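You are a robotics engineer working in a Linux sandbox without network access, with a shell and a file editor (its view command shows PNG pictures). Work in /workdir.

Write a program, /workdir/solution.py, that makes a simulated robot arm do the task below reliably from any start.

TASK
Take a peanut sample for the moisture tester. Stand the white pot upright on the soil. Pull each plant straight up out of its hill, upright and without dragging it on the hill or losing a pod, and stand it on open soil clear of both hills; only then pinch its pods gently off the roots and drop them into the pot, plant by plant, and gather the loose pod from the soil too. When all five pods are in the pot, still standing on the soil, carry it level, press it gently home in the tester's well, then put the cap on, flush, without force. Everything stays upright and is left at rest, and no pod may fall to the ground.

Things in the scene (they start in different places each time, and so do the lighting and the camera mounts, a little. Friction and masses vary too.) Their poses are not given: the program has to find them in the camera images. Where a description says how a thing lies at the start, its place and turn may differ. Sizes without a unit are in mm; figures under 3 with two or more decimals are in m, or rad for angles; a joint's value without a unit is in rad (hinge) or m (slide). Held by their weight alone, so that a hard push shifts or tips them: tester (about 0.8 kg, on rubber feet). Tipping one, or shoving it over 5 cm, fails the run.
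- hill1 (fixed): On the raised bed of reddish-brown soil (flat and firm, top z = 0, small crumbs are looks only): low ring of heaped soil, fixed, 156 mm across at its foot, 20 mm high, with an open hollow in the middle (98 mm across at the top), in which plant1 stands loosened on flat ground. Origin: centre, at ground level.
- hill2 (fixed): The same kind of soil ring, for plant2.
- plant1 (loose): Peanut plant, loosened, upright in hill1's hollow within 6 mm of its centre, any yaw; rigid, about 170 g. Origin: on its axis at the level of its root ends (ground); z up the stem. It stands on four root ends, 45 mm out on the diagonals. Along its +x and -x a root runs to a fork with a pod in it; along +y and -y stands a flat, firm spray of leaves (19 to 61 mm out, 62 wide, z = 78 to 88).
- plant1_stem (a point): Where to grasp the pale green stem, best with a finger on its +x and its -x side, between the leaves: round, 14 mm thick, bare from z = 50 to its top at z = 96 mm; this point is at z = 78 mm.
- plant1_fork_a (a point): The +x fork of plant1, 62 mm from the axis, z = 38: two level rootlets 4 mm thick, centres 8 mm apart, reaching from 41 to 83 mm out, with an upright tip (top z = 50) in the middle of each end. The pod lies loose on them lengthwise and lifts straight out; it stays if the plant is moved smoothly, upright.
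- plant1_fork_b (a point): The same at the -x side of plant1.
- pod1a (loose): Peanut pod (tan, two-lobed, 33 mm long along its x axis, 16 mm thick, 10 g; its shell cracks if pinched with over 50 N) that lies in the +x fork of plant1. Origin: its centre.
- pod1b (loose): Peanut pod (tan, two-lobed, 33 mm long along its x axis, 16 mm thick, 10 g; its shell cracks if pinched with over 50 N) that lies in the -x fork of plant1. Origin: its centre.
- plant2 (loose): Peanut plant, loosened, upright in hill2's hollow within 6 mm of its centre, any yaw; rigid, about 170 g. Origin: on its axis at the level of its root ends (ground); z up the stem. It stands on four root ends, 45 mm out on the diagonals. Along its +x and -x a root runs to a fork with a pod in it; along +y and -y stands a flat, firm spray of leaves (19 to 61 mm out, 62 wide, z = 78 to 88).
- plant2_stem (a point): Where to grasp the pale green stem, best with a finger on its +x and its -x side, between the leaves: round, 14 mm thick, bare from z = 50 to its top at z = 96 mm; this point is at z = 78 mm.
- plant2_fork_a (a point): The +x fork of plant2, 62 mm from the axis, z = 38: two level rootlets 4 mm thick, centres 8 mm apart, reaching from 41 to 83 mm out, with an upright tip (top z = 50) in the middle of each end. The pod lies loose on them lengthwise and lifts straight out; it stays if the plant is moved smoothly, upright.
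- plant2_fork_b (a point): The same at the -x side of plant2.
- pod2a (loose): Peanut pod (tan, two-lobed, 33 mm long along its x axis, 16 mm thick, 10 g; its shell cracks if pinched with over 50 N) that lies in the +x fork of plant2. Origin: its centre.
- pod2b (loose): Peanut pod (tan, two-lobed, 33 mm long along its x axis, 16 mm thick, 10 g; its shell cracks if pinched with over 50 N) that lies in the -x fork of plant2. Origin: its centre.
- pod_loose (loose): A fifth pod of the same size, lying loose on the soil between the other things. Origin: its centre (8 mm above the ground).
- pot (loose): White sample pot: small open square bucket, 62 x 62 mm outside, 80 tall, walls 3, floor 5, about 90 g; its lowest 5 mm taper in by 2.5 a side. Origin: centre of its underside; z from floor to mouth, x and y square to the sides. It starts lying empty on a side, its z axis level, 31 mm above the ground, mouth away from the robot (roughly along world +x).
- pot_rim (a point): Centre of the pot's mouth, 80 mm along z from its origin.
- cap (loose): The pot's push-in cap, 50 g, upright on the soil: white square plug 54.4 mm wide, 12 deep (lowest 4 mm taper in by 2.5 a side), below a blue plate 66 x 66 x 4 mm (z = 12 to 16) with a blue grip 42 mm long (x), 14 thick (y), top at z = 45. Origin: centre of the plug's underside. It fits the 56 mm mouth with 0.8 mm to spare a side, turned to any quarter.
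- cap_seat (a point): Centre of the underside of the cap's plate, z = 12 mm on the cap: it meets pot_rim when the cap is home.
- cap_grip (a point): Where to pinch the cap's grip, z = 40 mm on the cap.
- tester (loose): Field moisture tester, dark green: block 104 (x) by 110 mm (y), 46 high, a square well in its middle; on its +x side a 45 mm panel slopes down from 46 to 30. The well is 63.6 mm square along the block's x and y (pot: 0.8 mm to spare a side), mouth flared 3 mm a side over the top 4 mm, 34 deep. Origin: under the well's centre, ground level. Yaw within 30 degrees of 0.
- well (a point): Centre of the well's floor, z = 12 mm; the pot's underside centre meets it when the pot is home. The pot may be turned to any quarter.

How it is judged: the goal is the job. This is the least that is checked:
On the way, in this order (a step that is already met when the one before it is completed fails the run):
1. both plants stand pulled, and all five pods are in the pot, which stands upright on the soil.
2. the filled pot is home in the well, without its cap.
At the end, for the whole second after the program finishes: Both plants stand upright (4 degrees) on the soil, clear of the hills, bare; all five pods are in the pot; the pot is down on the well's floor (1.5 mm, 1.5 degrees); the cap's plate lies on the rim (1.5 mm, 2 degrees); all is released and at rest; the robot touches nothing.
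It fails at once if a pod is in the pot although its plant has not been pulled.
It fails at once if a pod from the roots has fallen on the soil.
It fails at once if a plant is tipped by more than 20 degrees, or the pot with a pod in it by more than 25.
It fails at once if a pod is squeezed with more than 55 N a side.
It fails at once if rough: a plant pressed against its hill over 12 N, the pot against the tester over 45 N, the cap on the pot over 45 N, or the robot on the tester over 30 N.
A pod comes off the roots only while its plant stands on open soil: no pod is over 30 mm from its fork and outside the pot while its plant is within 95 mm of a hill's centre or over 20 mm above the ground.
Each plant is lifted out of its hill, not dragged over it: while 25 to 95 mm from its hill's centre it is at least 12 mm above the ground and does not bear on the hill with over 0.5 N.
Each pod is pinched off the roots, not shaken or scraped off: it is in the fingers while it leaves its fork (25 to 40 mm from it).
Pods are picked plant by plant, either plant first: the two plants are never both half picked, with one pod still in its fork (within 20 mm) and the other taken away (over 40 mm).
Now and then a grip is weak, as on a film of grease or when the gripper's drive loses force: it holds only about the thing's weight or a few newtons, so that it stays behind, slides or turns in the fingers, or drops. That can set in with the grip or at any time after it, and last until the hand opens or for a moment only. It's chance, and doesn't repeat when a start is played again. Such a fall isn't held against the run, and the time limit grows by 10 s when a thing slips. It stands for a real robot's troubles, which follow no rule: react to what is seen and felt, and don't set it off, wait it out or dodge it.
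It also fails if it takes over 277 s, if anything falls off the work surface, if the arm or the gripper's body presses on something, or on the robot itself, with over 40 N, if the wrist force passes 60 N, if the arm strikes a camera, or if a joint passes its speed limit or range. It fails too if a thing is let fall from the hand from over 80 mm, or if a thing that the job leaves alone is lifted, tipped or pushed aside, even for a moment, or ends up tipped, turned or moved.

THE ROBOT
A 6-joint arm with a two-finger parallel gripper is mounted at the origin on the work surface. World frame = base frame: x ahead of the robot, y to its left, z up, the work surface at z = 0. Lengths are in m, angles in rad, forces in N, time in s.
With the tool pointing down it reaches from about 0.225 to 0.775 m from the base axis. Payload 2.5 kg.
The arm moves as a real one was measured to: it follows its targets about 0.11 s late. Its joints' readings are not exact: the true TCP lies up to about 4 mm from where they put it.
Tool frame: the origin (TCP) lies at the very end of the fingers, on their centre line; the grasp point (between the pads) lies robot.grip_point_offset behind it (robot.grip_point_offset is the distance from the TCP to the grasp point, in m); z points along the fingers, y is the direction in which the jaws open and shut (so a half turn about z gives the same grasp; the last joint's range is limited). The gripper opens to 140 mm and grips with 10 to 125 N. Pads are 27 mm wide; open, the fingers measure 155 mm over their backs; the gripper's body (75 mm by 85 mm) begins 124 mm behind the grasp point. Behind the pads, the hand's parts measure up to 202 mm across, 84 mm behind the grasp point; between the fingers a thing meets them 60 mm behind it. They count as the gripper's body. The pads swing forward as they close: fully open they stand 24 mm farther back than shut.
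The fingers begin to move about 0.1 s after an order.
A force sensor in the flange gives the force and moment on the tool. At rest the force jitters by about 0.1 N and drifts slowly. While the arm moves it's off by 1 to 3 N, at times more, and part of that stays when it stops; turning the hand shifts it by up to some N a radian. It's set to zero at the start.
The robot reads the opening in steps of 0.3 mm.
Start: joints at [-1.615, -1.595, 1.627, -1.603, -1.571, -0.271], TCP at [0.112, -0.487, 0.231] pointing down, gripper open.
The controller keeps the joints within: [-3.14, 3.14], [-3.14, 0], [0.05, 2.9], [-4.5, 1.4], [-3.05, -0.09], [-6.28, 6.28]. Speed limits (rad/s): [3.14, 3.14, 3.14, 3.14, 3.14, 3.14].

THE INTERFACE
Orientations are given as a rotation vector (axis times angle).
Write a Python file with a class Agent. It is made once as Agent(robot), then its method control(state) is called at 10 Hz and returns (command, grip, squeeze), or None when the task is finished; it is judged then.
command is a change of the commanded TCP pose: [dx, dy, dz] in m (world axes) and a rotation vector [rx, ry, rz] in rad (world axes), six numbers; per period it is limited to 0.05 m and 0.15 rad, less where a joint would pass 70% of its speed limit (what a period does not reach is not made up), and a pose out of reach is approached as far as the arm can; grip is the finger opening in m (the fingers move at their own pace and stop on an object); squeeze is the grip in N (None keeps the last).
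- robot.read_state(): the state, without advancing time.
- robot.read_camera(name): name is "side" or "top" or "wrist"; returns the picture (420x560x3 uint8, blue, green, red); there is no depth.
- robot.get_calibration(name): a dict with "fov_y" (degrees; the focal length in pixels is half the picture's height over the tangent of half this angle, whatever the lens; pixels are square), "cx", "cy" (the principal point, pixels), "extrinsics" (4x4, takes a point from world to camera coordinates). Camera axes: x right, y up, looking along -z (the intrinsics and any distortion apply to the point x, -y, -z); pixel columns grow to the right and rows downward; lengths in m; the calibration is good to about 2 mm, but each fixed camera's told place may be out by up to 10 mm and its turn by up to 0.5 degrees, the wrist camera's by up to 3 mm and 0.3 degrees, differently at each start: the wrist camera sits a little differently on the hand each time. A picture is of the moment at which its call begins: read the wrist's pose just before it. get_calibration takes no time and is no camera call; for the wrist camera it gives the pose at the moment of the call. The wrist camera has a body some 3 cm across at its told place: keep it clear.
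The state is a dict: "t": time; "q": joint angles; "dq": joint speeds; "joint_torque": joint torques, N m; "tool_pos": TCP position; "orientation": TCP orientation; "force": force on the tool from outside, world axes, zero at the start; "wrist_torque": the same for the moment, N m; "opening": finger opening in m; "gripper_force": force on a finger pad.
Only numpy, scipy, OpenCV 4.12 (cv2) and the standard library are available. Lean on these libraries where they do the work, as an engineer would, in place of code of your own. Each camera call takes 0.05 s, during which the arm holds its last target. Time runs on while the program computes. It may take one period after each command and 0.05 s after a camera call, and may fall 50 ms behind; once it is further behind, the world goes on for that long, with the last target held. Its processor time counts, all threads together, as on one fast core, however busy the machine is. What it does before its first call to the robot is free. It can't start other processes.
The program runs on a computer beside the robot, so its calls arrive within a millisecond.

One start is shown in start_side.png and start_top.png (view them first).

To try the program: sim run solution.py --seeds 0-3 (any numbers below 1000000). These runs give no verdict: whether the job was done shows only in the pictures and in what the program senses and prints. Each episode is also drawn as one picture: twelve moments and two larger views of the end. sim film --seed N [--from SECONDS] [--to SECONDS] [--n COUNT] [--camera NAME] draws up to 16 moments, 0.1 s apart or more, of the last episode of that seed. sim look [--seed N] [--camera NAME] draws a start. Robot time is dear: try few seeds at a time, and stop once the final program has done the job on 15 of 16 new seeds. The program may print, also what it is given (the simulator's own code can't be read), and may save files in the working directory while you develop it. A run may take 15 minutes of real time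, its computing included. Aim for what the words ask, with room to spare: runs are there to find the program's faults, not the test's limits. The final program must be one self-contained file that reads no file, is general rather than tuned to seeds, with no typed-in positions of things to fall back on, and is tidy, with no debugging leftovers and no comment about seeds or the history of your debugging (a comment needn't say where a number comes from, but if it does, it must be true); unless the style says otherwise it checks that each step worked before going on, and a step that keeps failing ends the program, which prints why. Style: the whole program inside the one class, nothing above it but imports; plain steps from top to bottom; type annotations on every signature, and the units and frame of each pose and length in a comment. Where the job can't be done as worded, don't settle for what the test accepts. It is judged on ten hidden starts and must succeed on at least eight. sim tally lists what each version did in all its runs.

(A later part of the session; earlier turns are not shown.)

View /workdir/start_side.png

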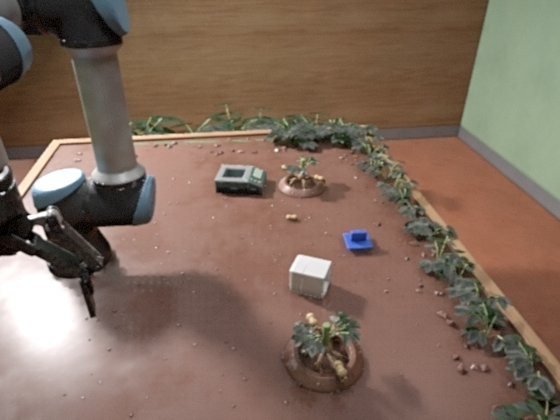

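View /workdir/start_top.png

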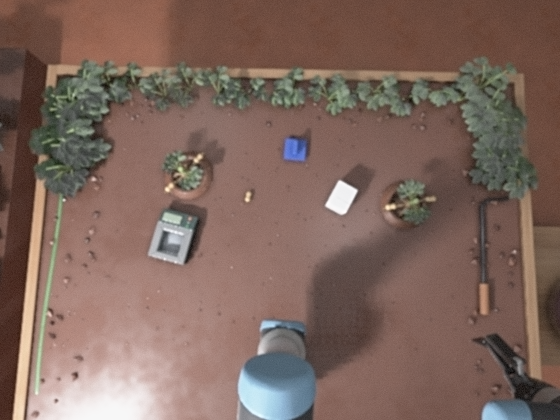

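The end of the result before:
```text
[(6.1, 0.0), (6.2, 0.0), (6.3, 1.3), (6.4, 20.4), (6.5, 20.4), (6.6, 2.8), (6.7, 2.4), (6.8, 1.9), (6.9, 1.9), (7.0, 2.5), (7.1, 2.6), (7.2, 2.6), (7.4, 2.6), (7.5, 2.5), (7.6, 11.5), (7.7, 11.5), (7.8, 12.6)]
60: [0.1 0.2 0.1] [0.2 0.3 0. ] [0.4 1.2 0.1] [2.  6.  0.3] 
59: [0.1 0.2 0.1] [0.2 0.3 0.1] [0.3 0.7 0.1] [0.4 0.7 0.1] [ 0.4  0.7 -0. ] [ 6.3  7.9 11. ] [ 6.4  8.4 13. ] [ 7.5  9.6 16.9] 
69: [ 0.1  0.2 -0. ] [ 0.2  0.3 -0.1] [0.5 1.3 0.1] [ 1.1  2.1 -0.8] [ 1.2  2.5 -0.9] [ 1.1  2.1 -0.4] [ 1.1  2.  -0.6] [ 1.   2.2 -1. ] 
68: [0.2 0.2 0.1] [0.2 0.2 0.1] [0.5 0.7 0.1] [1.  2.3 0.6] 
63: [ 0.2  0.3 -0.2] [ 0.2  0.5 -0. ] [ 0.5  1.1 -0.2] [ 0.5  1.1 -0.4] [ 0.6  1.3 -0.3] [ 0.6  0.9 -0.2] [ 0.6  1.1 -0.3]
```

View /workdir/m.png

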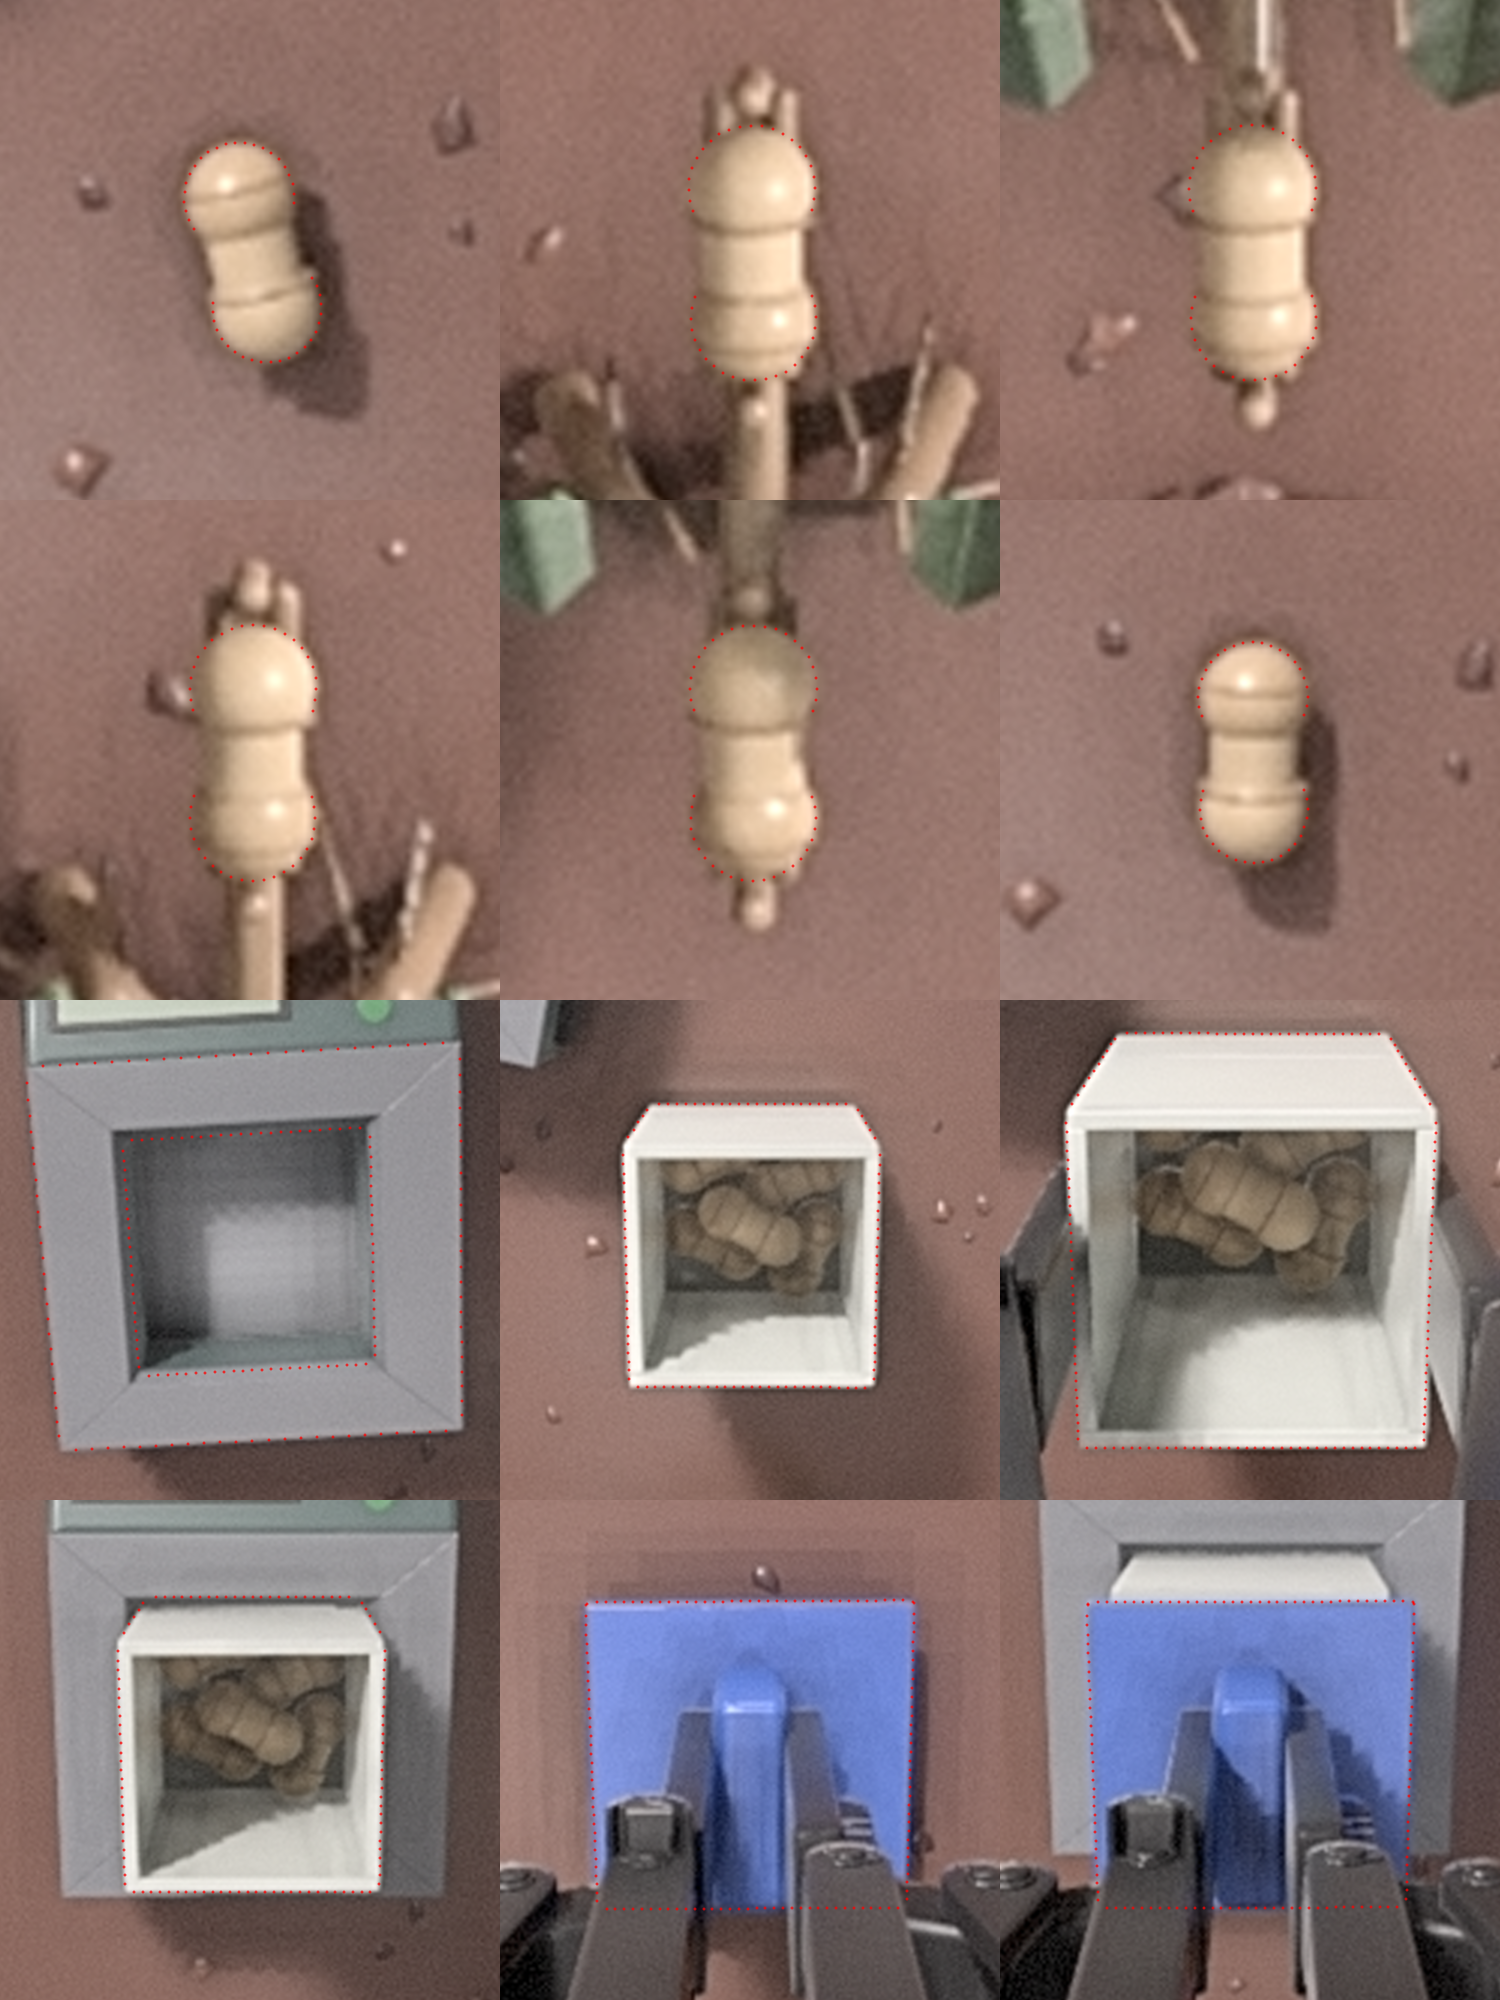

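```bash
cd /workdir; python3 -c "
from re_ import *
import pickle
a,v=get(1,43);T=load(1)[0][43]['fits'][0][3];vs=[(v,T)]
T,_=a.fit(v,type(a.tester_outline)(lambda s,v,p:s.loop(s.square(.052,.055,.046)),a),T,a.ON_GROUND)
for h in np.arange(.031,.0361,.0005):
  o=a.loop(a.square(h,h,.046));e,n,c=a.find_edges(v,o,T,3);d=((e-a.project(v,a.apply(T,o[:,:3])))*n).sum(1);print(round(h*1e3,1),np.median(d.reshape(4,-1),axis=1),np.median(c.reshape(4,-1),axis=1))
for i in 22,40,41,42,44:
  a,v=get(1,i);print('view',i)
  for n in 'plant1','plant2':
    for s in 1,-1:
      f=a.scene[n]@a.pose_at(a.FORK*[s,1,1]);u=a.project(v,f[:3,3])
      if 20<u[0]<540 and 20<u[1]<400: print(n,s,u);a.pod_in_fork(v,f)
"
```

```text
   fit  q=1.00  [642.  210.1  -2.9] yaw -26.8 z [  0.   0. 100.]
31.0 [ 2.2 -1.5 -0.7  0.5] [10.6 12.4 25.5 18.6]
31.5 [ 1.9  3.2 -1.2 -0.2] [12.  21.5 25.4 18. ]
32.0 [ 3.3  3.2 -1.9 -0.8] [37.8 41.1 25.3 17.8]
32.5 [ 2.8  2.7 -2.5 -1.4] [49.5 43.7 26.  17.2]
33.0 [ 2.2  2.1 -3.  -2. ] [48.7 44.9 26.2 17. ]
33.5 [ 1.6  1.5 -3.3 -2.5] [50.  45.1 19.9 15.5]
34.0 [ 0.9  0.8 -3.2 -3.2] [50.2 44.5  6.9 15.5]
34.5 [ 0.2  0.2 -0.3 -1.8] [50.2 44.1  4.9  8.2]
35.0 [-0.4 -0.5  0.  -0.6] [49.9 45.2  4.4  6. ]
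35.5 [-1.1 -1.1 -0.5 -1.2] [49.9 44.8  4.2  6.1]
36.0 [-1.7 -1.7 -1.1 -1.8] [49.2 43.3  4.5  6.2]
view 22
plant2 1 [278.   56.3]
   locate pod 0.14 [ 496.8 -146.2   38.4] 98
   fit pod q=0.28  [ 496.7 -144.    46.4] yaw 119.6 z [  0.   0. 100.]
plant2 -1 [278.2 229.8]
   locate pod 0.85 [ 526.  -258.7   38.4] 104
   fit pod q=0.72  [ 525.5 -258.9   46.4] yaw 104.1 z [  0.   0. 100.]
view 40
plant1 1 [278.   56.3]
   locate pod 0.24 [371.7 249.7  38.9] 74
   fit pod q=0.35  [371.  250.4  46.9] yaw 55.3 z [  0.   0. 100.]
plant1 -1 [278.1 229.9]
   locate pod 0.84 [327.9 142.9  38.8] 68
   fit pod q=0.80  [328.  143.2  46.8] yaw 67.5 z [  0.   0. 100.]
view 41
plant1 1 [240.5 154.4]
   locate pod 0.20 [372.7 249.7  38.9] 74
   fit pod q=0.48  [372.  253.5  46.9] yaw 70.0 z [  0.   0. 100.]
plant1 -1 [314.8 246.5]
   locate pod 0.18 [326.9 135.9  38.8] 74
   fit pod q=0.37  [326.  136.   46.8] yaw 49.3 z [  0.   0. 100.]
view 42
plant2 1 [436.7 205.6]
   locate pod 0.32 [ 502.8 -146.2   38.4] 110
   fit pod q=0.43  [ 504.1 -144.3   46.4] yaw 100.6 z [  0.   0. 100.]
view 44
plant1 1 [191.3 390.8]
   locate pod 0.40 [382.7 258.7  38. ] 68
   fit pod q=0.00  [382.7 258.7  46. ] yaw 67.8 z [  0.   0. 100.]
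```

```bash
cd /workdir; cp solution.py v1.py; python3 - <<'E'
from ed import *
between("    PERIOD = 0.1","    # Obstacles as",'''    PERIOD = 0.1  # s
    TRIES = 4
    OPEN = 0.14  # finger opening
    SQUEEZE = 20.0
    CLEAR_Z = 0.108  # height above the soil at which the fingertips clear a plant
    STEM_Z = 0.06  # height of the fingertips on a gripped plant, plant frame
    WRIST_LENGTH = 0.345  # from the TCP back to the wrist's centre
    FORK = np.array([0.062, 0.0, 0.047])  # centre of the pod in the +x fork, plant frame
    HILL_TOP, WELL_FLOOR, TESTER_TOP, POT_HEIGHT, CAP_SEAT = 0.02, 0.012, 0.046, 0.08, 0.012  # each in its own frame
    WIDTHS = {"pot": 0.062, "cap": 0.014, "plant": 0.014, "pod": 0.014}  # finger opening on each thing
    PLANTS, HILLS = ("plant1", "plant2"), ("hill1", "hill2")

''')
rep('''"plant": [(0, 0, 0.031, 0.061, 0, 0.096), (0, 0, 0.083, 0.008, 0, 0.055)],''','''"plant": [(0, 0, 0.031, 0.061, 0, 0.096), (0, 0, 0.083, 0.007, 0, 0.055)],''')
between("        self.grip, self.squeeze =","        self.mount =","        self.grip = self.OPEN\n        self.forces: deque[np.ndarray] = deque(maxlen=5)  # the latest force readings, world axes\n")
rep("from collections.abc","from collections import deque\nfrom collections.abc")
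rep("        self.in_pot = 0\n","        self.full_forks = set(product(self.PLANTS, (1, -1)))  # plant, and sign of the fork's x\n        self.in_pot = 0\n")
between("    def job(self)","    def survey",'''    def job(self) -> Steps:
        self.sent = self.tool_pose(self.state)
        self.hand = np.r_[self.sent[:3, 3], np.arctan2(self.sent[1, 0], self.sent[0, 0]), 0.0]
        self.survey()
        yield from self.calibrate_camera()
        yield from self.stand_pot()
        yield from self.gather_pod(self.scene.pop("pod")[:2, 3])
        # The plant farther from the pot goes first, so that no pod is carried over a standing plant.
        distances = [np.linalg.norm(self.scene[plant][:2, 3] - self.scene["pot"][:2, 3]) for plant in self.PLANTS]
        for index in np.argsort(distances)[::-1]:
            yield from self.pull_plant(self.PLANTS[index], self.HILLS[index])
            yield from self.pick_plant(self.PLANTS[index])
        yield from self.load_tester()
        yield from self.cap_pot()
        self.say("done: five pods in the capped pot, home in the tester")

''')
between("    def stand_pot(self)","    # ------------------------------------------------------------------ planning",'''    def stand_pot(self) -> Steps:
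        """Turn the pot up by a quarter turn of the hand and stand it near the tester."""
        for attempt in range(self.TRIES + 1):
            pot = yield from self.find_pot()
            if pot[2, 2] > 0.9:
                self.say("the pot stands upright")
                return
            if attempt == self.TRIES:
                raise self.Failure("the pot does not come to stand upright")
            start, end, lift = self.plan_pot_turn(pot)
            yield from self.reach(start, 0.085)
            try:
                yield from self.grasp("pot", pot, 7)
                yield from self.move(start + [0, 0, lift, 0, 0], 0.12, watch_every=20)
                yield from self.move(end + [0, 0, lift, 0, 0], 0.3, 1.1, watch_every=8)
                if (yield from self.set_down(end[2])):
                    self.soundings = [np.r_[end[:2], self.ground(end[:2]) + self.hand[2] - end[2]]]
            except self.Slip as slip:
                yield from self.put_down(slip)
            yield from self.release(0.095)

    def pull_plant(self, name: str, hill: str) -> Steps:
        """Lift a plant straight out of its hill and stand it on open soil."""
        self.scene[hill] = yield from self.find_plant(name)
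        for _ in range(self.TRIES):
            yield from self.move_plant(name)
            plant = yield from self.find_plant(name)
            if self.room(plant[:2, 3], [name]) > 0.095:
                self.say(f"{name} stands on open soil")
                return
        raise self.Failure(f"{name} does not come to stand on open soil")

    def move_plant(self, name: str) -> Steps:
        """Carry a plant by its stem to the best free place."""
        plant, spot = self.scene[name], self.plan_plant_spot(name)
        yaw = self.nearest_yaw(self.yaw_of(plant) + np.pi / 2, np.pi, self.hand[3])
        yield from self.reach([*plant[:2, 3], plant[2, 3] + self.STEM_Z, yaw, 0], 0.04)
        for attempt in range(self.TRIES):
            try:
                yield from self.grasp(name, plant)
                xy = self.held_pose()[:2, 3]
                height = self.carry_height(xy, spot, 0.088, [name]) + 0.011
                yield from self.carry(self.standing(xy, self.yaw_of(plant), height), 0.06, 3)
                # It travels along the jaws' axis: should it slide down onto the hill, the pads keep it upright.
                yaw = self.nearest_yaw(self.bearing(xy, spot), np.pi, self.yaw_of(plant))
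                yield from self.carry(self.standing(xy, yaw, height), 0.06, 5)
                yield from self.carry(self.standing(spot, yaw, height), 0.12, 3)
                # Its forks end up across the way to the pot, so that no pod has to pass over the leaves.
                yaw = self.nearest_yaw(self.bearing(spot, self.scene["pot"][:2, 3]) + np.pi / 2, np.pi, yaw)
                yield from self.carry(self.standing(spot, yaw, 0.008), 0.06, 5)
                yield from self.set_down(self.hand_for(self.standing(spot, yaw))[2])
                break
            except self.Slip as slip:
                self.say(f"{slip}; lowering it to grip it anew")
                height = yield from self.lower_plant()
                plant, self.held = self.held_pose(), None
                self.scene[name] = plant
                if height < 0.008 or self.state["opening"] < 0.008:
                    break
                # It rests on the hill: the jaws open only a crack, so that it cannot tip.
                yield from self.open_to(self.WIDTHS["plant"] + 0.001 + 0.0015 * attempt)
                yield from self.move([*self.hand[:2], plant[2, 3] + self.STEM_Z, *self.hand[3:]], 0.03)
        else:
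            raise self.Failure(f"{name} keeps slipping")
        yield from self.release(0.04)

    def lower_plant(self) -> Steps:
        """Lower a slipping plant until it rests on something; returns its height above the soil."""
        self.held.guarded = False
        yield from self.settle()
        xy, rest = self.hand[:2], self.state["force"].copy()
        from_hill = min(np.linalg.norm(self.scene[hill][:2, 3] - xy) for hill in self.HILLS)
        support = 0.0 if from_hill < 0.004 else float(self.carry_height(xy, xy, 0.05, [self.held.name]))
        touched = False
        while True:
            slide = self.plant_slide(self.view("wrist"))
            height = self.held_pose()[2, 3] - self.ground(xy)
            if touched or height < -0.002 or slide < -0.002 or self.state["opening"] < 0.008:
                return height
            if height > support + 0.006:
                yield from self.move(self.hand - [0, 0, height - support - 0.004, 0, 0], 0.05)
                yield from self.wait(2)
            elif self.hand[2] < self.ground(xy) + self.STEM_Z - 0.003 or (height < 0.003 and slide > 0.004):
                return height
            else:
                touched = yield from self.feel_down(self.hand[2] - 0.003, 0.0005, rest, 2.5)

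    def pick_plant(self, name: str) -> Steps:
        """Pinch both pods off a standing plant and drop them into the pot."""
        for side in (1, -1):
            last_seen = self.fork(name, side)[:2, 3]
            for attempt in range(self.TRIES + 1):
                fork = self.fork(name, side)
                view = yield from self.look(fork[:2, 3], self.nearest_yaw(self.yaw_of(fork), np.pi), 0.11, 0.07)
                pod = self.pod_in_fork(view, fork)
                if pod is None:
                    self.full_forks.remove((name, side))
                    self.say(f"a pod of {name} has fallen; searching for it")
                    yield from self.gather_pod(last_seen)
                    break
                if attempt == self.TRIES:
                    raise self.Failure(f"a pod does not come off {name}")
                hand = np.r_[pod[:2, 3], pod[2, 3] - 0.008, self.nearest_yaw(self.yaw_of(pod), np.pi, self.hand[3]), 0]
                last_seen = yield from self.take_pod(hand, 0.034)
                if last_seen is None:
                    self.full_forks.remove((name, side))
                    break

    def gather_pod(self, last_seen: np.ndarray) -> Steps:
        """Find the loose pod last seen at a world point (x, y), pick it up and drop it into the pot."""
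        for _ in range(self.TRIES + 1):
            pod = yield from self.find_pod(last_seen)
            if pod is None:
                if np.linalg.norm(last_seen - self.scene["pot"][:2, 3]) > 0.08:
                    raise self.Failure("a pod is nowhere to be seen")
                self.in_pot += 1
                self.say(f"pod {self.in_pot} fell over the pot and is not outside it")
                return
            hand, opening = self.plan_pod_grasp(pod)
            if hand is None:
                yield from self.uncover(pod)
                last_seen = pod[:2, 3]
            else:
                last_seen = yield from self.take_pod(hand, opening)
                if last_seen is None:
                    return
        raise self.Failure("a loose pod cannot be gathered")

    def uncover(self, pod: np.ndarray) -> Steps:
        """Move aside the plant or the pot that keeps the fingers from a fallen pod."""
        names = [*self.PLANTS, "pot"]
        name = names[int(np.argmin([np.linalg.norm(self.scene[name][:2, 3] - pod[:2, 3]) for name in names]))]
        if np.linalg.norm(self.scene[name][:2, 3] - pod[:2, 3]) > 0.11:
            raise self.Failure("a pod lies where the fingers cannot reach it")
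        self.say(f"moving {name} away from a fallen pod")
        self.scene["pod"] = pod
        if name == "pot":
            pot = yield from self.find_pot()
            try:
                yield from self.grasp_pot(pot)
                spot = self.nearest_spot(pot[:2, 3], 0.08, ["pot"])
                height = self.carry_height(pot[:2, 3], spot, 0.045, ["pot"]) + 0.01
                yield from self.carry(self.standing(pot[:2, 3], self.yaw_of(pot), height), 0.1)
                yield from self.carry(self.standing(spot, self.yaw_of(pot), height), 0.15)
                yield from self.set_down(self.hand_for(self.standing(spot, self.yaw_of(pot)))[2])
            except self.Slip as slip:
                yield from self.put_down(slip)
            yield from self.release(0.085)
            yield from self.find_pot()
        else:
            yield from self.find_plant(name)
            yield from self.move_plant(name)
            yield from self.find_plant(name)
        del self.scene["pod"]

    def take_pod(self, hand: np.ndarray, opening: float) -> Steps:
        """Pinch a pod with the given hand, lift it straight and release it low inside the pot.

        Returns None once it is in, or else the world point (x, y) at which it was lost.
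        """
        pot = self.scene["pot"]
        clear_z = self.ground(pot[:2, 3]) + self.CLEAR_Z
        yield from self.reach(hand + [0, 0, 0.004, 0, 0], opening)
        yield from self.feel_down(hand[2], 0.001)
        try:
            yield from self.grasp("pod")
            yield from self.move([*hand[:2], max(clear_z, hand[2] + 0.02), *hand[3:]], 0.18)
            yaw = self.nearest_yaw(self.yaw_of(pot), np.pi / 2, self.hand[3])
            yield from self.move([*pot[:2, 3], clear_z, yaw, 0], 0.28)
            yield from self.move([*pot[:2, 3], self.ground(pot[:2, 3]) + 0.052, yaw, 0], 0.15)
            yield from self.wait(1)
        except self.Slip as slip:
            self.say(str(slip))
            lost_at = self.state["tool_pos"][:2].copy()
            if np.linalg.norm(lost_at - pot[:2, 3]) > 0.005:
                yield from self.release(opening)
                return lost_at
        yield from self.release(0.026)
        self.in_pot += 1
        self.say(f"pod {self.in_pot} is in the pot")
        return None

    def load_tester(self) -> Steps:
        """Carry the filled pot level to the tester and press it home in the well."""
        tester = yield from self.find_tester()
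        for attempt in range(self.TRIES + 1):
            pot = yield from self.find_pot()
            if pot[2, 2] < 0.9:
                self.say("the filled pot has fallen over")
                spill = pot[:2, 3]
                yield from self.stand_pot()
                for _ in range(5):
                    pod = yield from self.find_pod(spill, everywhere=False)
                    if pod is None:
                        break
                    self.in_pot -= 1
                    yield from self.gather_pod(pod[:2, 3])
                pot = yield from self.find_pot()
            seat = tester @ self.pose_at((0, 0, self.WELL_FLOOR))
            if np.linalg.norm(pot[:2, 3] - seat[:2, 3]) < 0.004 and abs(pot[2, 3] - seat[2, 3]) < 0.006:
                self.scene["pot"][2, 3] = seat[2, 3]
                self.say("the pot is home in the well")
                return
            if attempt == self.TRIES:
                raise self.Failure("the pot does not go home in the well")
            try:
                yield from self.grasp_pot(pot, self.bearing(pot[:2, 3], seat[:2, 3]))
                yield from self.insert(seat, self.TESTER_TOP - self.WELL_FLOOR, 0.045)
            except self.Slip as slip:
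                yield from self.put_down(slip)
            yield from self.release(0.085)

    def cap_pot(self) -> Steps:
        """Push the cap into the pot's mouth until its plate lies on the rim."""
        seat = self.scene["pot"] @ self.pose_at((0, 0, self.POT_HEIGHT - self.CAP_SEAT))
        for attempt in range(self.TRIES + 1):
            cap = yield from self.find_cap()
            if np.linalg.norm(cap[:2, 3] - seat[:2, 3]) < 0.003 and abs(cap[2, 3] - seat[2, 3]) < 0.004 and cap[2, 2] > 0.999:
                self.say("the cap is on")
                return
            if attempt == self.TRIES:
                raise self.Failure("the cap does not go on flush")
            # Half a turn about the cap's z gives the same grasp; the hand leans with a cap that lies askew.
            turns = (self.nearest_yaw(self.yaw_of(cap), np.pi) - self.yaw_of(cap)) / np.pi
            yield from self.reach(self.hand_at(cap @ self.pose_at((0, 0, 0.022), np.pi * turns, 0, np.pi)), 0.04)
            try:
                yield from self.grasp("cap", cap)
                yield from self.insert(seat, self.CAP_SEAT, 0.048)
            except self.Slip as slip:
                yield from self.put_down(slip)
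            yield from self.release(0.04)

    def grasp_pot(self, pot: np.ndarray, bearing: float | None = None) -> Steps:
        """Grip the upright pot from above, with the jaws' axis nearest to `bearing` if that is given."""
        yaw = self.nearest_yaw(self.yaw_of(pot), np.pi / 2, None if bearing is None else bearing + np.pi / 2)
        yield from self.reach([*pot[:2, 3], pot[2, 3] + 0.043, self.nearest_yaw(yaw, np.pi), 0], 0.085)
        yield from self.grasp("pot", pot)

    def insert(self, seat: np.ndarray, depth: float, radius: float) -> Steps:
        """Carry the held thing, of the given radius, low to the tester and lower it `depth` into its seat (a pose)."""
        held, here = self.held, self.held_pose()
        yaw = self.nearest_yaw(self.yaw_of(seat), np.pi / 2, self.yaw_of(here))
        way = np.linspace(here[:2, 3], seat[:2, 3], 60)
        clear = self.room(way, [name for name in self.scene if name != "tester"]) > radius + 0.005
        xy = way[max(np.argmin(clear) - 1, 0)]
        if clear[0]:
            height = self.carry_height(here[:2, 3], xy, radius, [held.name, "tester"]) + 0.012
            yield from self.carry(self.standing(here[:2, 3], self.yaw_of(here), height), 0.1)
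            yield from self.carry(self.standing(xy, yaw, height), 0.2)
        top = seat[2, 3] + depth + 0.01
        yield from self.carry(self.pose_at((*xy, max(top, here[2, 3] + 0.012)), self.yaw_of(self.held_pose())), 0.15)
        held.firm = False  # from here on the seat is the nearest safe place, even for a weak grip
        yield from self.move(self.hand_for(self.pose_at((*seat[:2, 3], top), yaw)), 0.2, 1.1)
        yield from self.settle()
        self.measure_held(self.view("wrist"))
        home = self.hand_for(self.pose_at(seat[:3, 3], yaw))
        yield from self.move([*home[:2], min(home[2] + depth + 0.004, self.hand[2]), *home[3:]], 0.05)
        yield from self.settle()
        held.guarded, rest = False, self.state["force"].copy()
        for above_home, pace in ((depth - 0.008, 0.001), (0.004, 0.002), (-0.005, 0.0005)):
            if (yield from self.feel_down(home[2] + above_home, pace, rest, 6.0, True)):
                break
        if self.hand[2] - home[2] > 0.004:
            yield from self.move(home + [0, 0, depth + 0.01, 0, 0], 0.08)
            raise self.Slip(f"the {held.name} catches on the way in")

    def set_down(self, z: float) -> Steps:
        """Lower the held thing until it touches, as expected at world TCP height z; returns whether it did."""
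        yield from self.move([*self.hand[:2], z + 0.004, *self.hand[3:]], 0.08)
        self.held.guarded = False
        return (yield from self.feel_down(z - 0.006, 0.0005))

    def put_down(self, slip: Exception) -> Steps:
        """After a slip, lower the pot or the cap onto open soil if it is still between the fingers."""
        self.say(f"{slip}; putting it down to start again")
        held, self.held.guarded = self.held, False
        yield from self.settle()
        if abs(self.state["opening"] - held.width) > 0.004:
            return
        if self.hand[2] > held.grasp_z + 0.003:
            yield from self.move([*self.nearest_spot(self.hand[:2], 0.048, [held.name]), *self.hand[2:]], 0.15)
            lowest = self.ground(self.hand[:2]) + (0.014 if abs(self.hand[4]) > 0.3 else held.in_tool[2, 3] - 0.003)
            yield from self.feel_down(lowest, 0.002)

    # ------------------------------------------------------------------ finding things

    def look(self, xy: np.ndarray, yaw: float, z: float, opening: float = OPEN) -> Steps:
        """Take a wrist picture of the world point xy from world TCP height z."""
        self.grip = opening
        yield from self.travel([*xy, z, yaw, 0])
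        yield from self.settle()
        return self.view("wrist")

    def find(self, name: str, reader: Callable[..., np.ndarray | None], xy: np.ndarray, yaw: float, z: float) -> Steps:
        """Look at the world point xy until `reader` makes out the named thing; record and return its pose."""
        for turn, rise, reach in ((0, 0, 0.07), (np.pi / 2, 0.05, 0.15), (np.pi, 0.1, 0.22)):
            view = yield from self.look(xy, self.nearest_yaw(yaw + turn, 2 * np.pi), z + rise)
            pose = reader(view, name, xy, reach)
            if pose is not None and np.linalg.norm(pose[:2, 3] - xy) > 0.06:
                xy = pose[:2, 3]
                pose = reader((yield from self.look(xy, self.hand[3], z)), name, xy, 0.07)
            if pose is not None:
                self.scene[name] = pose
                return pose
        raise self.Failure(f"the wrist camera does not show {name} as it should be")

    def find_pot(self) -> Steps:
        rough, first = self.scene["pot"], not self.soundings
        middle = rough[:2, 3] + 0.04 * rough[:2, 2]
        yaw = self.nearest_yaw(self.yaw_of(rough), 2 * np.pi if first else np.pi / 2)
        pot = yield from self.find("pot", self.read_pot, middle, yaw, 0.135)
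        if first:
            self.soundings.append(pot[:3, 3] - [0, 0, 0.031])
        return pot

    def find_plant(self, name: str) -> Steps:
        rough = self.scene[name]
        return (yield from self.find(name, self.read_plant, rough[:2, 3], self.nearest_yaw(self.yaw_of(rough) + np.pi / 2, np.pi), 0.125))

    def find_tester(self) -> Steps:
        rough = self.scene["tester"]
        tester = yield from self.find("tester", self.read_tester, rough[:2, 3], self.nearest_yaw(self.yaw_of(rough), np.pi / 2), 0.12)
        self.soundings.append(tester[:3, 3].copy())
        return tester

    def find_cap(self) -> Steps:
        rough = self.scene["cap"]
        z = 0.15 if np.linalg.norm(rough[:2, 3] - self.scene["pot"][:2, 3]) < 0.1 else 0.12
        return (yield from self.find("cap", self.read_cap, rough[:2, 3], self.nearest_yaw(self.yaw_of(rough), np.pi / 2), z))

    def find_pod(self, xy: np.ndarray, everywhere: bool = True) -> Steps:
        """Return the pose of a loose pod, or None; looks about the world point xy first, then over the whole bed."""
        bearing = np.arctan2(xy[1], xy[0])
        yaw = self.nearest_yaw(bearing, np.pi / 2)
        views = [(xy, yaw, 0.13), (xy, yaw + np.pi / 2, 0.22), (xy, yaw - np.pi / 2, 0.22)]
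        if everywhere:
            angles = sorted(np.linspace(-0.9, 0.9, 5), reverse=bearing > 0)
            views += [(reach * np.array([np.cos(angle), np.sin(angle)]), angle, 0.25)
                      for reach, order in ((0.36, 1), (0.62, -1)) for angle in angles[::order]]
        for place, yaw, z in views:
            pod = self.read_pod((yield from self.look(place, yaw, z)), place, z + 0.04)
            if pod is not None and (z > 0.13 or np.linalg.norm(pod[:2, 3] - place) > 0.03):
                view = yield from self.look(pod[:2, 3], self.hand[3], 0.13)
                closer = self.read_pod(view, pod[:2, 3], 0.03)
                pod = pod if closer is None else closer
            if pod is not None:
                return pod
        return None

    def read_pot(self, view: SimpleNamespace, name: str, xy: np.ndarray, reach: float) -> np.ndarray | None:
        """The pose of the pot within `reach` of the world point xy, whichever face it rests on, or None."""
        quarter, tester = np.radians(np.arange(0, 90, 4)), self.scene["tester"]
        _, lying = self.locate(view, "lying pot", xy, (reach, reach), np.radians(np.arange(-90, 90, 6)), 0.002, ["tester"])
        turns = (0, np.pi) if self.soundings else (0,)  # at the start its mouth points away from the robot
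        guesses = [lying @ self.pose_at((0, 0, 0.031), turn, np.pi / 2) @ self.pose_at((0, 0, -0.04)) for turn in turns]
        if self.soundings:
            guesses.append(self.locate(view, "pot", xy, (reach, reach), quarter, 0.0015, ["tester"])[1])
        if np.linalg.norm(xy - tester[:2, 3]) < 0.1:
            guesses += [tester @ self.pose_at((0, 0, self.WELL_FLOOR)),
                        self.locate(view, "pot", xy, (reach, reach), quarter, 0.0015, height=self.TESTER_TOP)[1]]
        pot, quality = self.best_fit(view, self.pot_outline, guesses, self.ON_GROUND)
        if quality < 0.7:
            return None
        if pot[2, 2] > 0.9:
            inside, rim = (self.brightness(view, self.apply(pot, self.loop(self.square(half, half, self.POT_HEIGHT))[:, :3]))
                           for half in (0.02, 0.0295))
            if np.percentile(inside, 20) > 0.93 * np.median(rim):  # no hollow: it stands on its mouth
                return self.fit(view, self.pot_outline, pot @ self.pose_at((0, 0, self.POT_HEIGHT), 0, np.pi), self.ON_GROUND)[0]
        return pot

    def read_plant(self, view: SimpleNamespace, name: str, xy: np.ndarray, reach: float) -> np.ndarray | None:
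        """The pose of an upright plant close to the world point xy, or None."""
        score, rough = self.locate(view, "plant", xy, (0.05, 0.05), np.radians(np.arange(0, 180, 4)), 0.002)
        plant, quality = self.fit(view, self.plant_outline, rough, self.AT_KNOWN_HEIGHT, (5, 3, 2))
        # Of its two alike ends, the one nearer the known x axis stays +x, so that the forks keep their names.
        plant = plant @ self.pose_at((0, 0, 0), np.pi * (plant[:2, 0] @ self.scene[name][:2, 0] < 0))
        return plant if score > 0.3 and quality > 0.2 else None

    def read_tester(self, view: SimpleNamespace, name: str, xy: np.ndarray, reach: float) -> np.ndarray | None:
        """The pose of the tester close to the world point xy, or None."""
        yaws = self.yaw_of(self.scene[name]) + np.radians(np.arange(-16, 17, 2))
        _, rough = self.locate(view, "tester", xy, (0.04, 0.04), yaws, 0.002)
        tester, quality = self.fit(view, self.tester_outline, rough, self.ON_GROUND)
        return tester if quality > 0.7 else None

    def read_cap(self, view: SimpleNamespace, name: str, xy: np.ndarray, reach: float) -> np.ndarray | None:
        """The pose of the cap within `reach` of the world point xy, with its x axis along the grip, or None."""
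        heights = (0, self.TESTER_TOP, self.WELL_FLOOR + self.POT_HEIGHT - self.CAP_SEAT)
        guesses = [self.locate(view, "cap", xy, (reach, reach), np.radians(np.arange(0, 90, 6)), 0.002, height=height)[1]
                   for height in heights]
        cap, quality = self.best_fit(view, self.cap_outline, guesses, self.ON_GROUND)
        if quality < 0.8:
            tilts = ((0, 0), (0.35, 0), (-0.35, 0), (0, 0.35), (0, -0.35))
            guesses = [guess @ self.pose_at((0, 0, 0), 0, *tilt) for guess in guesses for tilt in tilts]
            askew, better = self.best_fit(view, self.cap_outline, guesses, (0.01, 0.01, 0.02, 0.2, 0.2, 0.2))
            if better > quality + 0.1:
                cap, quality = askew, better
        turns = [cap, cap @ self.pose_at((0, 0, 0), np.pi / 2)]
        grip = self.loop(self.square(0.021, 0.007, 0.045))
        contrasts = [self.find_edges(view, grip, turn, 3)[2].mean() for turn in turns]
        return turns[int(np.argmax(contrasts))] if quality > 0.65 else None

    def pod_in_fork(self, view: SimpleNamespace, fork: np.ndarray) -> np.ndarray | None:
        """The pose of the pod in a fork (a pose), or None if the fork is bare."""
        yaws = self.yaw_of(fork) + np.radians(np.arange(-60, 61, 6))
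        score, rough = self.locate(view, "pod", fork[:2, 3], (0.01, 0.007), yaws, 0.001, height=self.FORK[2] - 0.008)
        pod, quality = self.fit(view, self.pod_outline, rough @ self.pose_at((0, 0, 0.008)), self.AT_KNOWN_HEIGHT, (4, 2, 2))
        return pod if score > 0.55 and quality > 0.45 else None

    def read_pod(self, view: SimpleNamespace, xy: np.ndarray, reach: float) -> np.ndarray | None:
        """The pose of a pod within `reach` of the world point xy that is neither in the pot nor in a fork, or None."""
        taken = [self.apply(self.fork(*fork), self.square(0.022, 0.011, 0)) for fork in self.full_forks]
        taken.append(self.apply(self.scene["pot"], self.square(0.031, 0.031, self.POT_HEIGHT)))
        picture = view.picture.copy()
        for corners in taken:
            cv2.fillConvexPoly(picture, np.int32(self.project(view, corners)), (0, 0, 0))
        masked = SimpleNamespace(**{**vars(view), "picture": picture})
        score, rough = self.locate(masked, "pod", xy, (reach, reach), np.radians(np.arange(0, 180, 12)), 0.0015)
        # It may lie on the soil, or nearer the camera on top of something.
        camera, centre = np.linalg.inv(view.eye)[:3, 3], rough[:3, 3] + [0, 0, 0.008]
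        guesses = []
        for height in (0, self.HILL_TOP, self.TESTER_TOP):
            point = centre + (camera - centre) * height / (camera[2] - centre[2])
            distances, heights = self.footprints(point[:2], [])
            if height == 0 or height in np.round(heights[distances == 0], 3):
                guesses.append(self.pose_at(point, self.yaw_of(rough)))
        pod, quality = self.best_fit(view, self.pod_outline, guesses, self.AT_KNOWN_HEIGHT, (4, 2, 2))
        return pod if score > 0.5 and quality > 0.55 else None

''')
between("    def plan_pod_grasp","    def footprints",'''    def plan_pod_grasp(self, pod: np.ndarray) -> tuple[np.ndarray | None, float]:
        """The hand and the opening for a loose pod; the hand is None if things are in the way."""
        options = ((0.036, 0), (0.026, 0), (0.036, 0.5), (0.036, -0.5), (0.045, np.pi / 2))
        for (opening, turn), aside in product(options, (0, 0.008, -0.008)):
            yaw = self.nearest_yaw(self.yaw_of(pod) + turn, np.pi)
            hand = np.r_[pod[:2, 3] + aside * np.array([np.cos(yaw), np.sin(yaw)]), pod[2, 3] - 0.005, yaw, 0]
            if self.hand_fits([hand + [0, 0, rise, 0, 0] for rise in (0.002, 0.015, 0.03)], opening, self.HILLS, 0.0):
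                return hand, opening
        return None, 0.0

    def nearest_spot(self, xy: np.ndarray, room: float, skip: Sequence[str]) -> np.ndarray:
        """The world point (x, y) nearest to xy that has `room` around it."""
        spots = np.vstack([xy, self.spots()])
        spots = spots[self.room(spots, skip) > room]
        return spots[np.argmin(np.linalg.norm(spots - xy, axis=1))]

''')
rep('''                heights.append(height + max(pose[2, 3] - self.ground(pose[:2, 3]), 0))''','''                heights.append(height + (raised if raised > 0.008 else 0))''')
rep('''            local = (xy - pose[:2, 3]) @ self.pose_at((0, 0, 0), self.yaw_of(pose))[:2, :2]
''','''            local = (xy - pose[:2, 3]) @ self.pose_at((0, 0, 0), self.yaw_of(pose))[:2, :2]
            raised = pose[2, 3] - self.ground(pose[:2, 3])
''')
rep('for name in ("plant1", "plant2"):  # leave','for name in self.PLANTS:  # leave')
rep('[name, "hill1", "hill2"]','[name, *self.HILLS]')
between("    def distance_to_pot","    def ground",'''    def fork(self, plant: str, side: int) -> np.ndarray:
        """The pose that a pod has in a plant's +x (side 1) or -x (side -1) fork."""
        return self.scene[plant] @ self.pose_at(self.FORK * [side, 1, 1])

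''')
between("    def nearest_yaw","    def wait(",'''    def nearest_yaw(self, yaw: float, step: float, near: float | None = None) -> float:
        """The yaw + n * step nearest to `near`; by default to the hand's yaw, kept from winding up."""
        near = np.clip(self.hand[3], -1.5, 1.5) if near is None else near
        return float(yaw + step * np.round((near - yaw) / step))

    # ------------------------------------------------------------------ moving

    def step(self, hand: np.ndarray) -> Steps:
        """Aim at a hand for one period; raises Slip if the held thing is felt to be in trouble."""
        target = self.pose_of(hand)
        turn = Rotation.from_matrix(target[:3, :3] @ self.sent[:3, :3].T).as_rotvec()
        command = np.r_[target[:3, 3] - self.sent[:3, 3], turn]
        self.hand, self.sent = np.array(hand, float), target
        self.forces.append(self.state["force"])
        yield command, self.grip, self.SQUEEZE
        held = self.held
        if held and held.guarded:
            if self.state["opening"] < held.width - 0.004:
                raise self.Slip(f"{held.name} has left the fingers")
            if held.firm and self.state["gripper_force"] < 0.4 * self.SQUEEZE:
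                raise self.Slip(f"the grip on {held.name} has gone weak")
            if held.name != "pod" and np.linalg.norm(self.state["force"] - np.median(self.forces, axis=0)) > 8:
                raise self.Slip(f"{held.name} has met something")

''')
rep("watched: bool = False","watch_every: int = 0")
rep("""            if watched and (count - index) % 5 == 0 and index > 2:""","""            if watch_every and (count - index) % watch_every == 0 and index > 1:""")
rep('''at the given top speeds (m/s, rad/s)."""''','''at the given top speeds (m/s, rad/s).

        With `watch_every`, the held thing is checked by camera every so many periods and at the end.
        """''')
between("    def travel(","    def feel_down",'''    def travel(self, hand: Sequence[float]) -> Steps:
        """Go to a hand that is high enough to stay at, over everything on the way and around the base."""
        xy = np.array(hand[:2])
        safe = self.ground(xy) + float(self.carry_height(self.hand[:2], xy, 0.09, [])) + 0.01
        if self.hand[2] < safe - 0.003:
            yield from self.move([*self.hand[:2], safe, *self.hand[3:]])
        middle = (self.hand + hand) / 2
        if np.linalg.norm(middle[:2]) < 0.3:
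            yield from self.move([*(middle[:2] * 0.36 / np.linalg.norm(middle[:2])), max(middle[2], safe), *middle[3:]])
        yield from self.move([*xy, max(hand[2], safe), *hand[3:]])
        yield from self.move(hand)

    def reach(self, hand: Sequence[float], opening: float) -> Steps:
        """Set the fingers and come straight down to a hand."""
        self.grip = opening
        yield from self.travel([*hand[:2], max(self.ground(hand[:2]) + self.CLEAR_Z, hand[2] + 0.035), *hand[3:]])
        yield from self.open_to(opening)
        yield from self.move(hand, 0.15)

    def carry(self, pose: np.ndarray, speed: float, watch_every: int = 4) -> Steps:
        """Move the held thing to a pose, watching that it stays put in the fingers."""
        yield from self.move(self.hand_for(pose), speed, 1.1, watch_every)

''')
between("    def grasp(self","    def backed(",'''    def grasp(self, name: str, pose: np.ndarray | None = None, tolerance: float = 3.5) -> Steps:
        """Close on a thing that has the given pose, and note how it sits in the fingers.

        `tolerance` is how many pixels the pot or the cap may then shift before that counts as a slip.
        """
        yield from self.wait(1)
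        yield from self.open_to(0.0)
        kind, opening = name.rstrip("12"), self.state["opening"]
        in_tool = np.eye(4) if pose is None else np.linalg.inv(self.sent) @ pose
        self.held = held = SimpleNamespace(name=name, width=opening, in_tool=in_tool, grasp_z=self.hand[2],
                                           guarded=True, firm=kind != "pod", tolerance=tolerance)
        if kind == "plant":
            view = self.view("wrist")
            mask = (np.maximum(self.colour(view, "green"), self.colour(view, "tan")) > 0.5) & ~self.finger_mask(view)
            mask &= self.polygon_mask(view, self.apply(pose, np.vstack([self.square(0.085, 0.01, 0.047), self.square(0.03, 0.06, 0.083)])))
            held.first, held.reference = in_tool.copy(), self.leafiness(view)
            held.marks = cv2.goodFeaturesToTrack(held.reference, 80, 0.02, 5, mask=mask.astype(np.uint8))
        if opening < self.WIDTHS[kind] - 0.004 or (kind != "pod" and opening > self.WIDTHS[kind] + 0.005):
            raise self.Slip(f"the fingers have missed {name}")
        if self.state["gripper_force"] < 0.4 * self.SQUEEZE:
            raise self.Slip(f"the grip on {name} is weak")
        if kind in ("pot", "cap"):
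            held.outline = self.pot_outline if kind == "pot" else self.cap_outline
            view = self.view("wrist")
            seen, held.quality = self.fit(view, held.outline, view.tool @ in_tool, self.IN_FINGERS, (4, 2), view.tool)
            held.in_tool = np.linalg.inv(view.tool) @ seen

    def watch(self) -> None:
        """Raise Slip if the camera shows that the held thing has moved in the fingers."""
        held, view = self.held, self.view("wrist")
        if held.name in self.PLANTS:
            slipped = abs(self.plant_slide(view, False)) > 0.004
        else:
            before = view.tool @ held.in_tool
            seen, quality = self.fit(view, held.outline, before, self.IN_FINGERS, (held.tolerance + 2, 2), view.tool)
            points = held.outline(view, seen)[:, :3]
            shifts = self.project(view, self.apply(seen, points)) - self.project(view, self.apply(before, points))
            slipped = quality < 0.55 * held.quality or np.median(np.linalg.norm(shifts, axis=1)) > held.tolerance
        if slipped:
            raise self.Slip(f"{held.name} has slipped in the fingers")

    def plant_slide(self, view: SimpleNamespace, record: bool = True) -> float:
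        """How far the held plant has slid towards the fingertips, from how its picture has shrunk."""
        held = self.held
        if held.marks is None:
            raise self.Failure(f"the wrist camera does not show {held.name} in the fingers")
        marks = cv2.calcOpticalFlowPyrLK(held.reference, self.leafiness(view), held.marks, None, winSize=(21, 21), maxLevel=2)[0]
        vanishing_point = self.project(view, self.apply(view.tool, np.array([0, 0, 1000.0])))
        before, now = (np.linalg.norm(pixels[:, 0] - vanishing_point, axis=1) for pixels in (held.marks, marks))
        distance = 0.215  # from the camera to the leaves and pods, along the tool's z
        slide = float(np.median(distance * (before / now - 1)[before > np.percentile(before, 25)]))
        if record:
            held.in_tool = self.pose_at((0, 0, slide)) @ held.first
        return slide

    def measure_held(self, view: SimpleNamespace) -> None:
        """Measure anew how the pot or the cap sits in the fingers, even if it has slid."""
        held = self.held
        for slide in (0, 0.005, 0.01, 0.015):
            guess = view.tool @ self.pose_at((0, 0, slide)) @ held.in_tool
            seen, quality = self.fit(view, held.outline, guess, self.IN_FINGERS, (4, 2), view.tool)
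            if quality > 0.75 * held.quality:
                held.in_tool = np.linalg.inv(view.tool) @ seen
                return
        raise self.Slip(f"{held.name} has turned in the fingers")

    def release(self, opening: float) -> Steps:
        """Open the fingers and draw them clear."""
        if self.held and self.held.name != "pod":
            self.scene[self.held.name] = self.held_pose()
        self.held = None
        yield from self.open_to(opening)
        if self.hand[4] < -0.5:
            yield from self.move(self.backed(self.hand, 0.08), 0.2)
        top = max(self.hand[2] + 0.04, self.ground(self.hand[:2]) + self.CLEAR_Z)
        yield from self.move([*self.hand[:2], top, *self.hand[3:]], 0.25)

    def held_pose(self) -> np.ndarray:
        return self.sent @ self.held.in_tool

    def hand_for(self, pose: np.ndarray) -> np.ndarray:
        """The hand that brings the held thing to a pose."""
        return self.hand_at(pose @ np.linalg.inv(self.held.in_tool))

    def hand_at(self, tool: np.ndarray) -> np.ndarray:
        """The hand nearest to a TCP pose."""
        yaw, pitch, _ = Rotation.from_matrix(tool[:3, :3]).as_euler("ZYX")
        return np.r_[tool[:3, 3], self.nearest_yaw(yaw, 2 * np.pi, self.hand[3]), pitch]

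''')
rep('''    def locate(self''','''    @staticmethod
    def leafiness(view: SimpleNamespace) -> np.ndarray:
        """An 8-bit picture in which leaves and pods stand out from the soil, whatever the shading."""
        _, red, yellow = cv2.split(cv2.cvtColor(view.picture.astype(np.float32) / 255, cv2.COLOR_BGR2Lab))
        return np.clip(6 * cv2.GaussianBlur(yellow - red, (0, 0), 1) + 60, 0, 255).astype(np.uint8)

    def locate(self''')
between("    def best_fit(","    # ------------------------------------------------------------------ outlines",'''    def best_fit(self, view: SimpleNamespace, outline: Outline, guesses: Sequence[np.ndarray], freedom: Sequence[float],
                 spans: Sequence[float] = (7, 3, 2)) -> tuple[np.ndarray, float]:
        """The best of the fits that start from several poses."""
        fits = [self.fit(view, outline, guess, freedom, spans) for guess in guesses]
        return fits[int(np.argmax([quality for _, quality in fits]))]

    def polygon_mask(self, view: SimpleNamespace, corners: np.ndarray) -> np.ndarray:
        """The pixels covered by the convex body with these world corners, and a little around them."""
        mask, hull = np.zeros(view.picture.shape[:2], np.uint8), cv2.convexHull(np.int32(self.project(view, corners)))
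        cv2.fillConvexPoly(mask, hull, 1)
        return cv2.polylines(mask, [hull], True, 1, 6) > 0

    def finger_mask(self, view: SimpleNamespace) -> np.ndarray:
        """The pixels that the fingers may cover."""
        half, tip = view.opening / 2, self.tip_z(view.opening)
        # Cross-sections (half x, inner y, outer y, z) of a pad and of its links, tool frame.
        pad = [(0.0135, half, half + 0.0075, tip), (0.0135, half, half + 0.0075, tip - 0.065)]
        links = [(0.019, half, half + 0.033, tip - 0.068), (0.019, 0.004, 0.066, -0.15)]
        bodies = [np.array([(x, side * y, z) for a, *ys, z in part for x in (-a, a) for y in ys])
                  for side, part in product((-1, 1), (pad, links))]
        return np.any([self.polygon_mask(view, self.apply(view.tool, corners)) for corners in bodies], axis=0)

''')
between("    def grip_outline","    def tester_outline","")
rep("np.vstack([self.loop(self.square(x, y, self.TESTER_TOP)) for x, y in ((0.052, 0.055), (0.0318, 0.0318))])","self.loop(self.square(0.052, 0.055, self.TESTER_TOP))")
rep('''    @staticmethod
    def apply(''','''    @staticmethod
    def bearing(start: np.ndarray, end: np.ndarray) -> float:
        """The heading from one world point (x, y) to another."""
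        return float(np.arctan2(end[1] - start[1], end[0] - start[0]))

    @staticmethod
    def apply(''')
rep("""        self.grip = opening
        for period in range(12):
""","""        self.grip = opening
        if abs(self.state["opening"] - opening) < 0.0005:
            return
        for period in range(12):
""")
rep('f"the {held.name} catches','f"{held.name} catches')
rep("(0.01, 0.007), yaws","(0.009, 0.009), yaws")
save()
t=open('devtail.py').read().replace("s.grip, s.squeeze))","s.grip, 20))")
t+='''    def plant_slide(s, *a):
        r = super().plant_slide(*a); s.note(f'   slide {r*1e3:.1f} z {s.hand[2]*1e3:.1f}'); return r
'''
open('devtail.py','w').write(t)
E
python3 off.py | grep -v plant | head -3; time sh dev.sh 2-5
```

```text
     [ 0.47 -0.15  0.02  0.    0.61] [ 0.36  0.21  0.03 -0.92 -0.96] 0.046 1.59 
seed 2: ran (111.59 s, 1.44 s of it while the program computed)
  peaks (forces smoothed over 0.04 s; joint_speed as a share of its limit): {'wrist_N': 28.57, 'joint_speed': 0.47}
  printed:
    key 11805787
      15.5 s  the pot stands upright
      23.4 s  pod 1 is in the pot
      38.6 s  plant1 stands on open soil
      47.1 s  pod 2 is in the pot
      54.8 s  pod 3 is in the pot
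      68.1 s  plant2 stands on open soil
      76.0 s  pod 4 is in the pot
      82.6 s  pod 5 is in the pot
      97.6 s  the pot is home in the well
     110.2 s  the cap is on
     110.2 s  done: five pods in the capped pot, home in the tester
    views 79 cam 105 real 445
seed 3: ran (110.67 s, 1.62 s of it while the program computed)
  peaks (forces smoothed over 0.04 s; joint_speed as a share of its limit): {'wrist_N': 10.53, 'joint_speed': 0.43}
  printed:
    key 11950627
      15.3 s  the pot stands upright
      22.9 s  pod 1 is in the pot
      38.3 s  plant2 stands on open soil
      46.7 s  pod 2 is in the pot
      54.1 s  pod 3 is in the pot
      67.4 s  plant1 stands on open soil
      75.5 s  pod 4 is in the pot
      82.5 s  pod 5 is in the pot
      96.7 s  the pot is home in the well
     109.3 s  the cap is on
     109.3 s  done: five pods in the capped pot, home in the tester
    views 75 cam 55 real 429
seed 4: ran (125.42 s, 1.57 s of it while the program computed)
  peaks (forces smoothed over 0.04 s; joint_speed as a share of its limit): {'wrist_N': 27.27, 'joint_speed': 0.43}
  printed:
    key 11706588
      15.2 s  the pot stands upright
      24.4 s  pod 1 is in the pot
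      38.0 s  plant1 stands on open soil
      48.1 s  pod 2 is in the pot
      57.9 s  pod 3 is in the pot
      75.7 s  plant2 stands on open soil
      84.4 s  pod 4 is in the pot
      92.3 s  pod 5 is in the pot
      97.5 s  pot has slipped in the fingers; putting it down to start again
     109.8 s  the pot is home in the well
     124.0 s  the cap is on
     124.0 s  done: five pods in the capped pot, home in the tester
    views 85 cam 59 real 455
seed 5: ran (117.12 s, 1.87 s of it while the program computed)
  peaks (forces smoothed over 0.04 s; joint_speed as a share of its limit): {'wrist_N': 6.71, 'joint_speed': 0.41}
  printed:
    key 11670462
      15.1 s  the pot stands upright
      22.7 s  pod 1 is in the pot
      38.6 s  plant1 stands on open soil
      47.5 s  pod 2 is in the pot
      55.4 s  pod 3 is in the pot
      68.0 s  plant2 stands on open soil
      73.0 s  pod has left the fingers
      79.8 s  pod 4 is in the pot
      86.7 s  pod 5 is in the pot
     103.2 s  the pot is home in the well
     115.6 s  the cap is on
     115.6 s  done: five pods in the capped pot, home in the tester
    views 79 cam 60 real 462
seed 2 drawn, picture: /workdir/pics/film_54_2.png
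seed 3 drawn, picture: /workdir/pics/film_54_3.png
seed 4 drawn, picture: /workdir/pics/film_54_4.png
seed 5 drawn, picture: /workdir/pics/film_54_5.png
4 run
Traceback (most recent call last):
  File "/workdir/off.py", line 16, in <module>
    for n in sorted('12',key=a.distance_to_pot,reverse=True):
                             ^^^^^^^^^^^^^^^^^
AttributeError: 'Agent' object has no attribute 'distance_to_pot'

real	7m55.031s
user	0m0.140s
sys	0m0.045s
```

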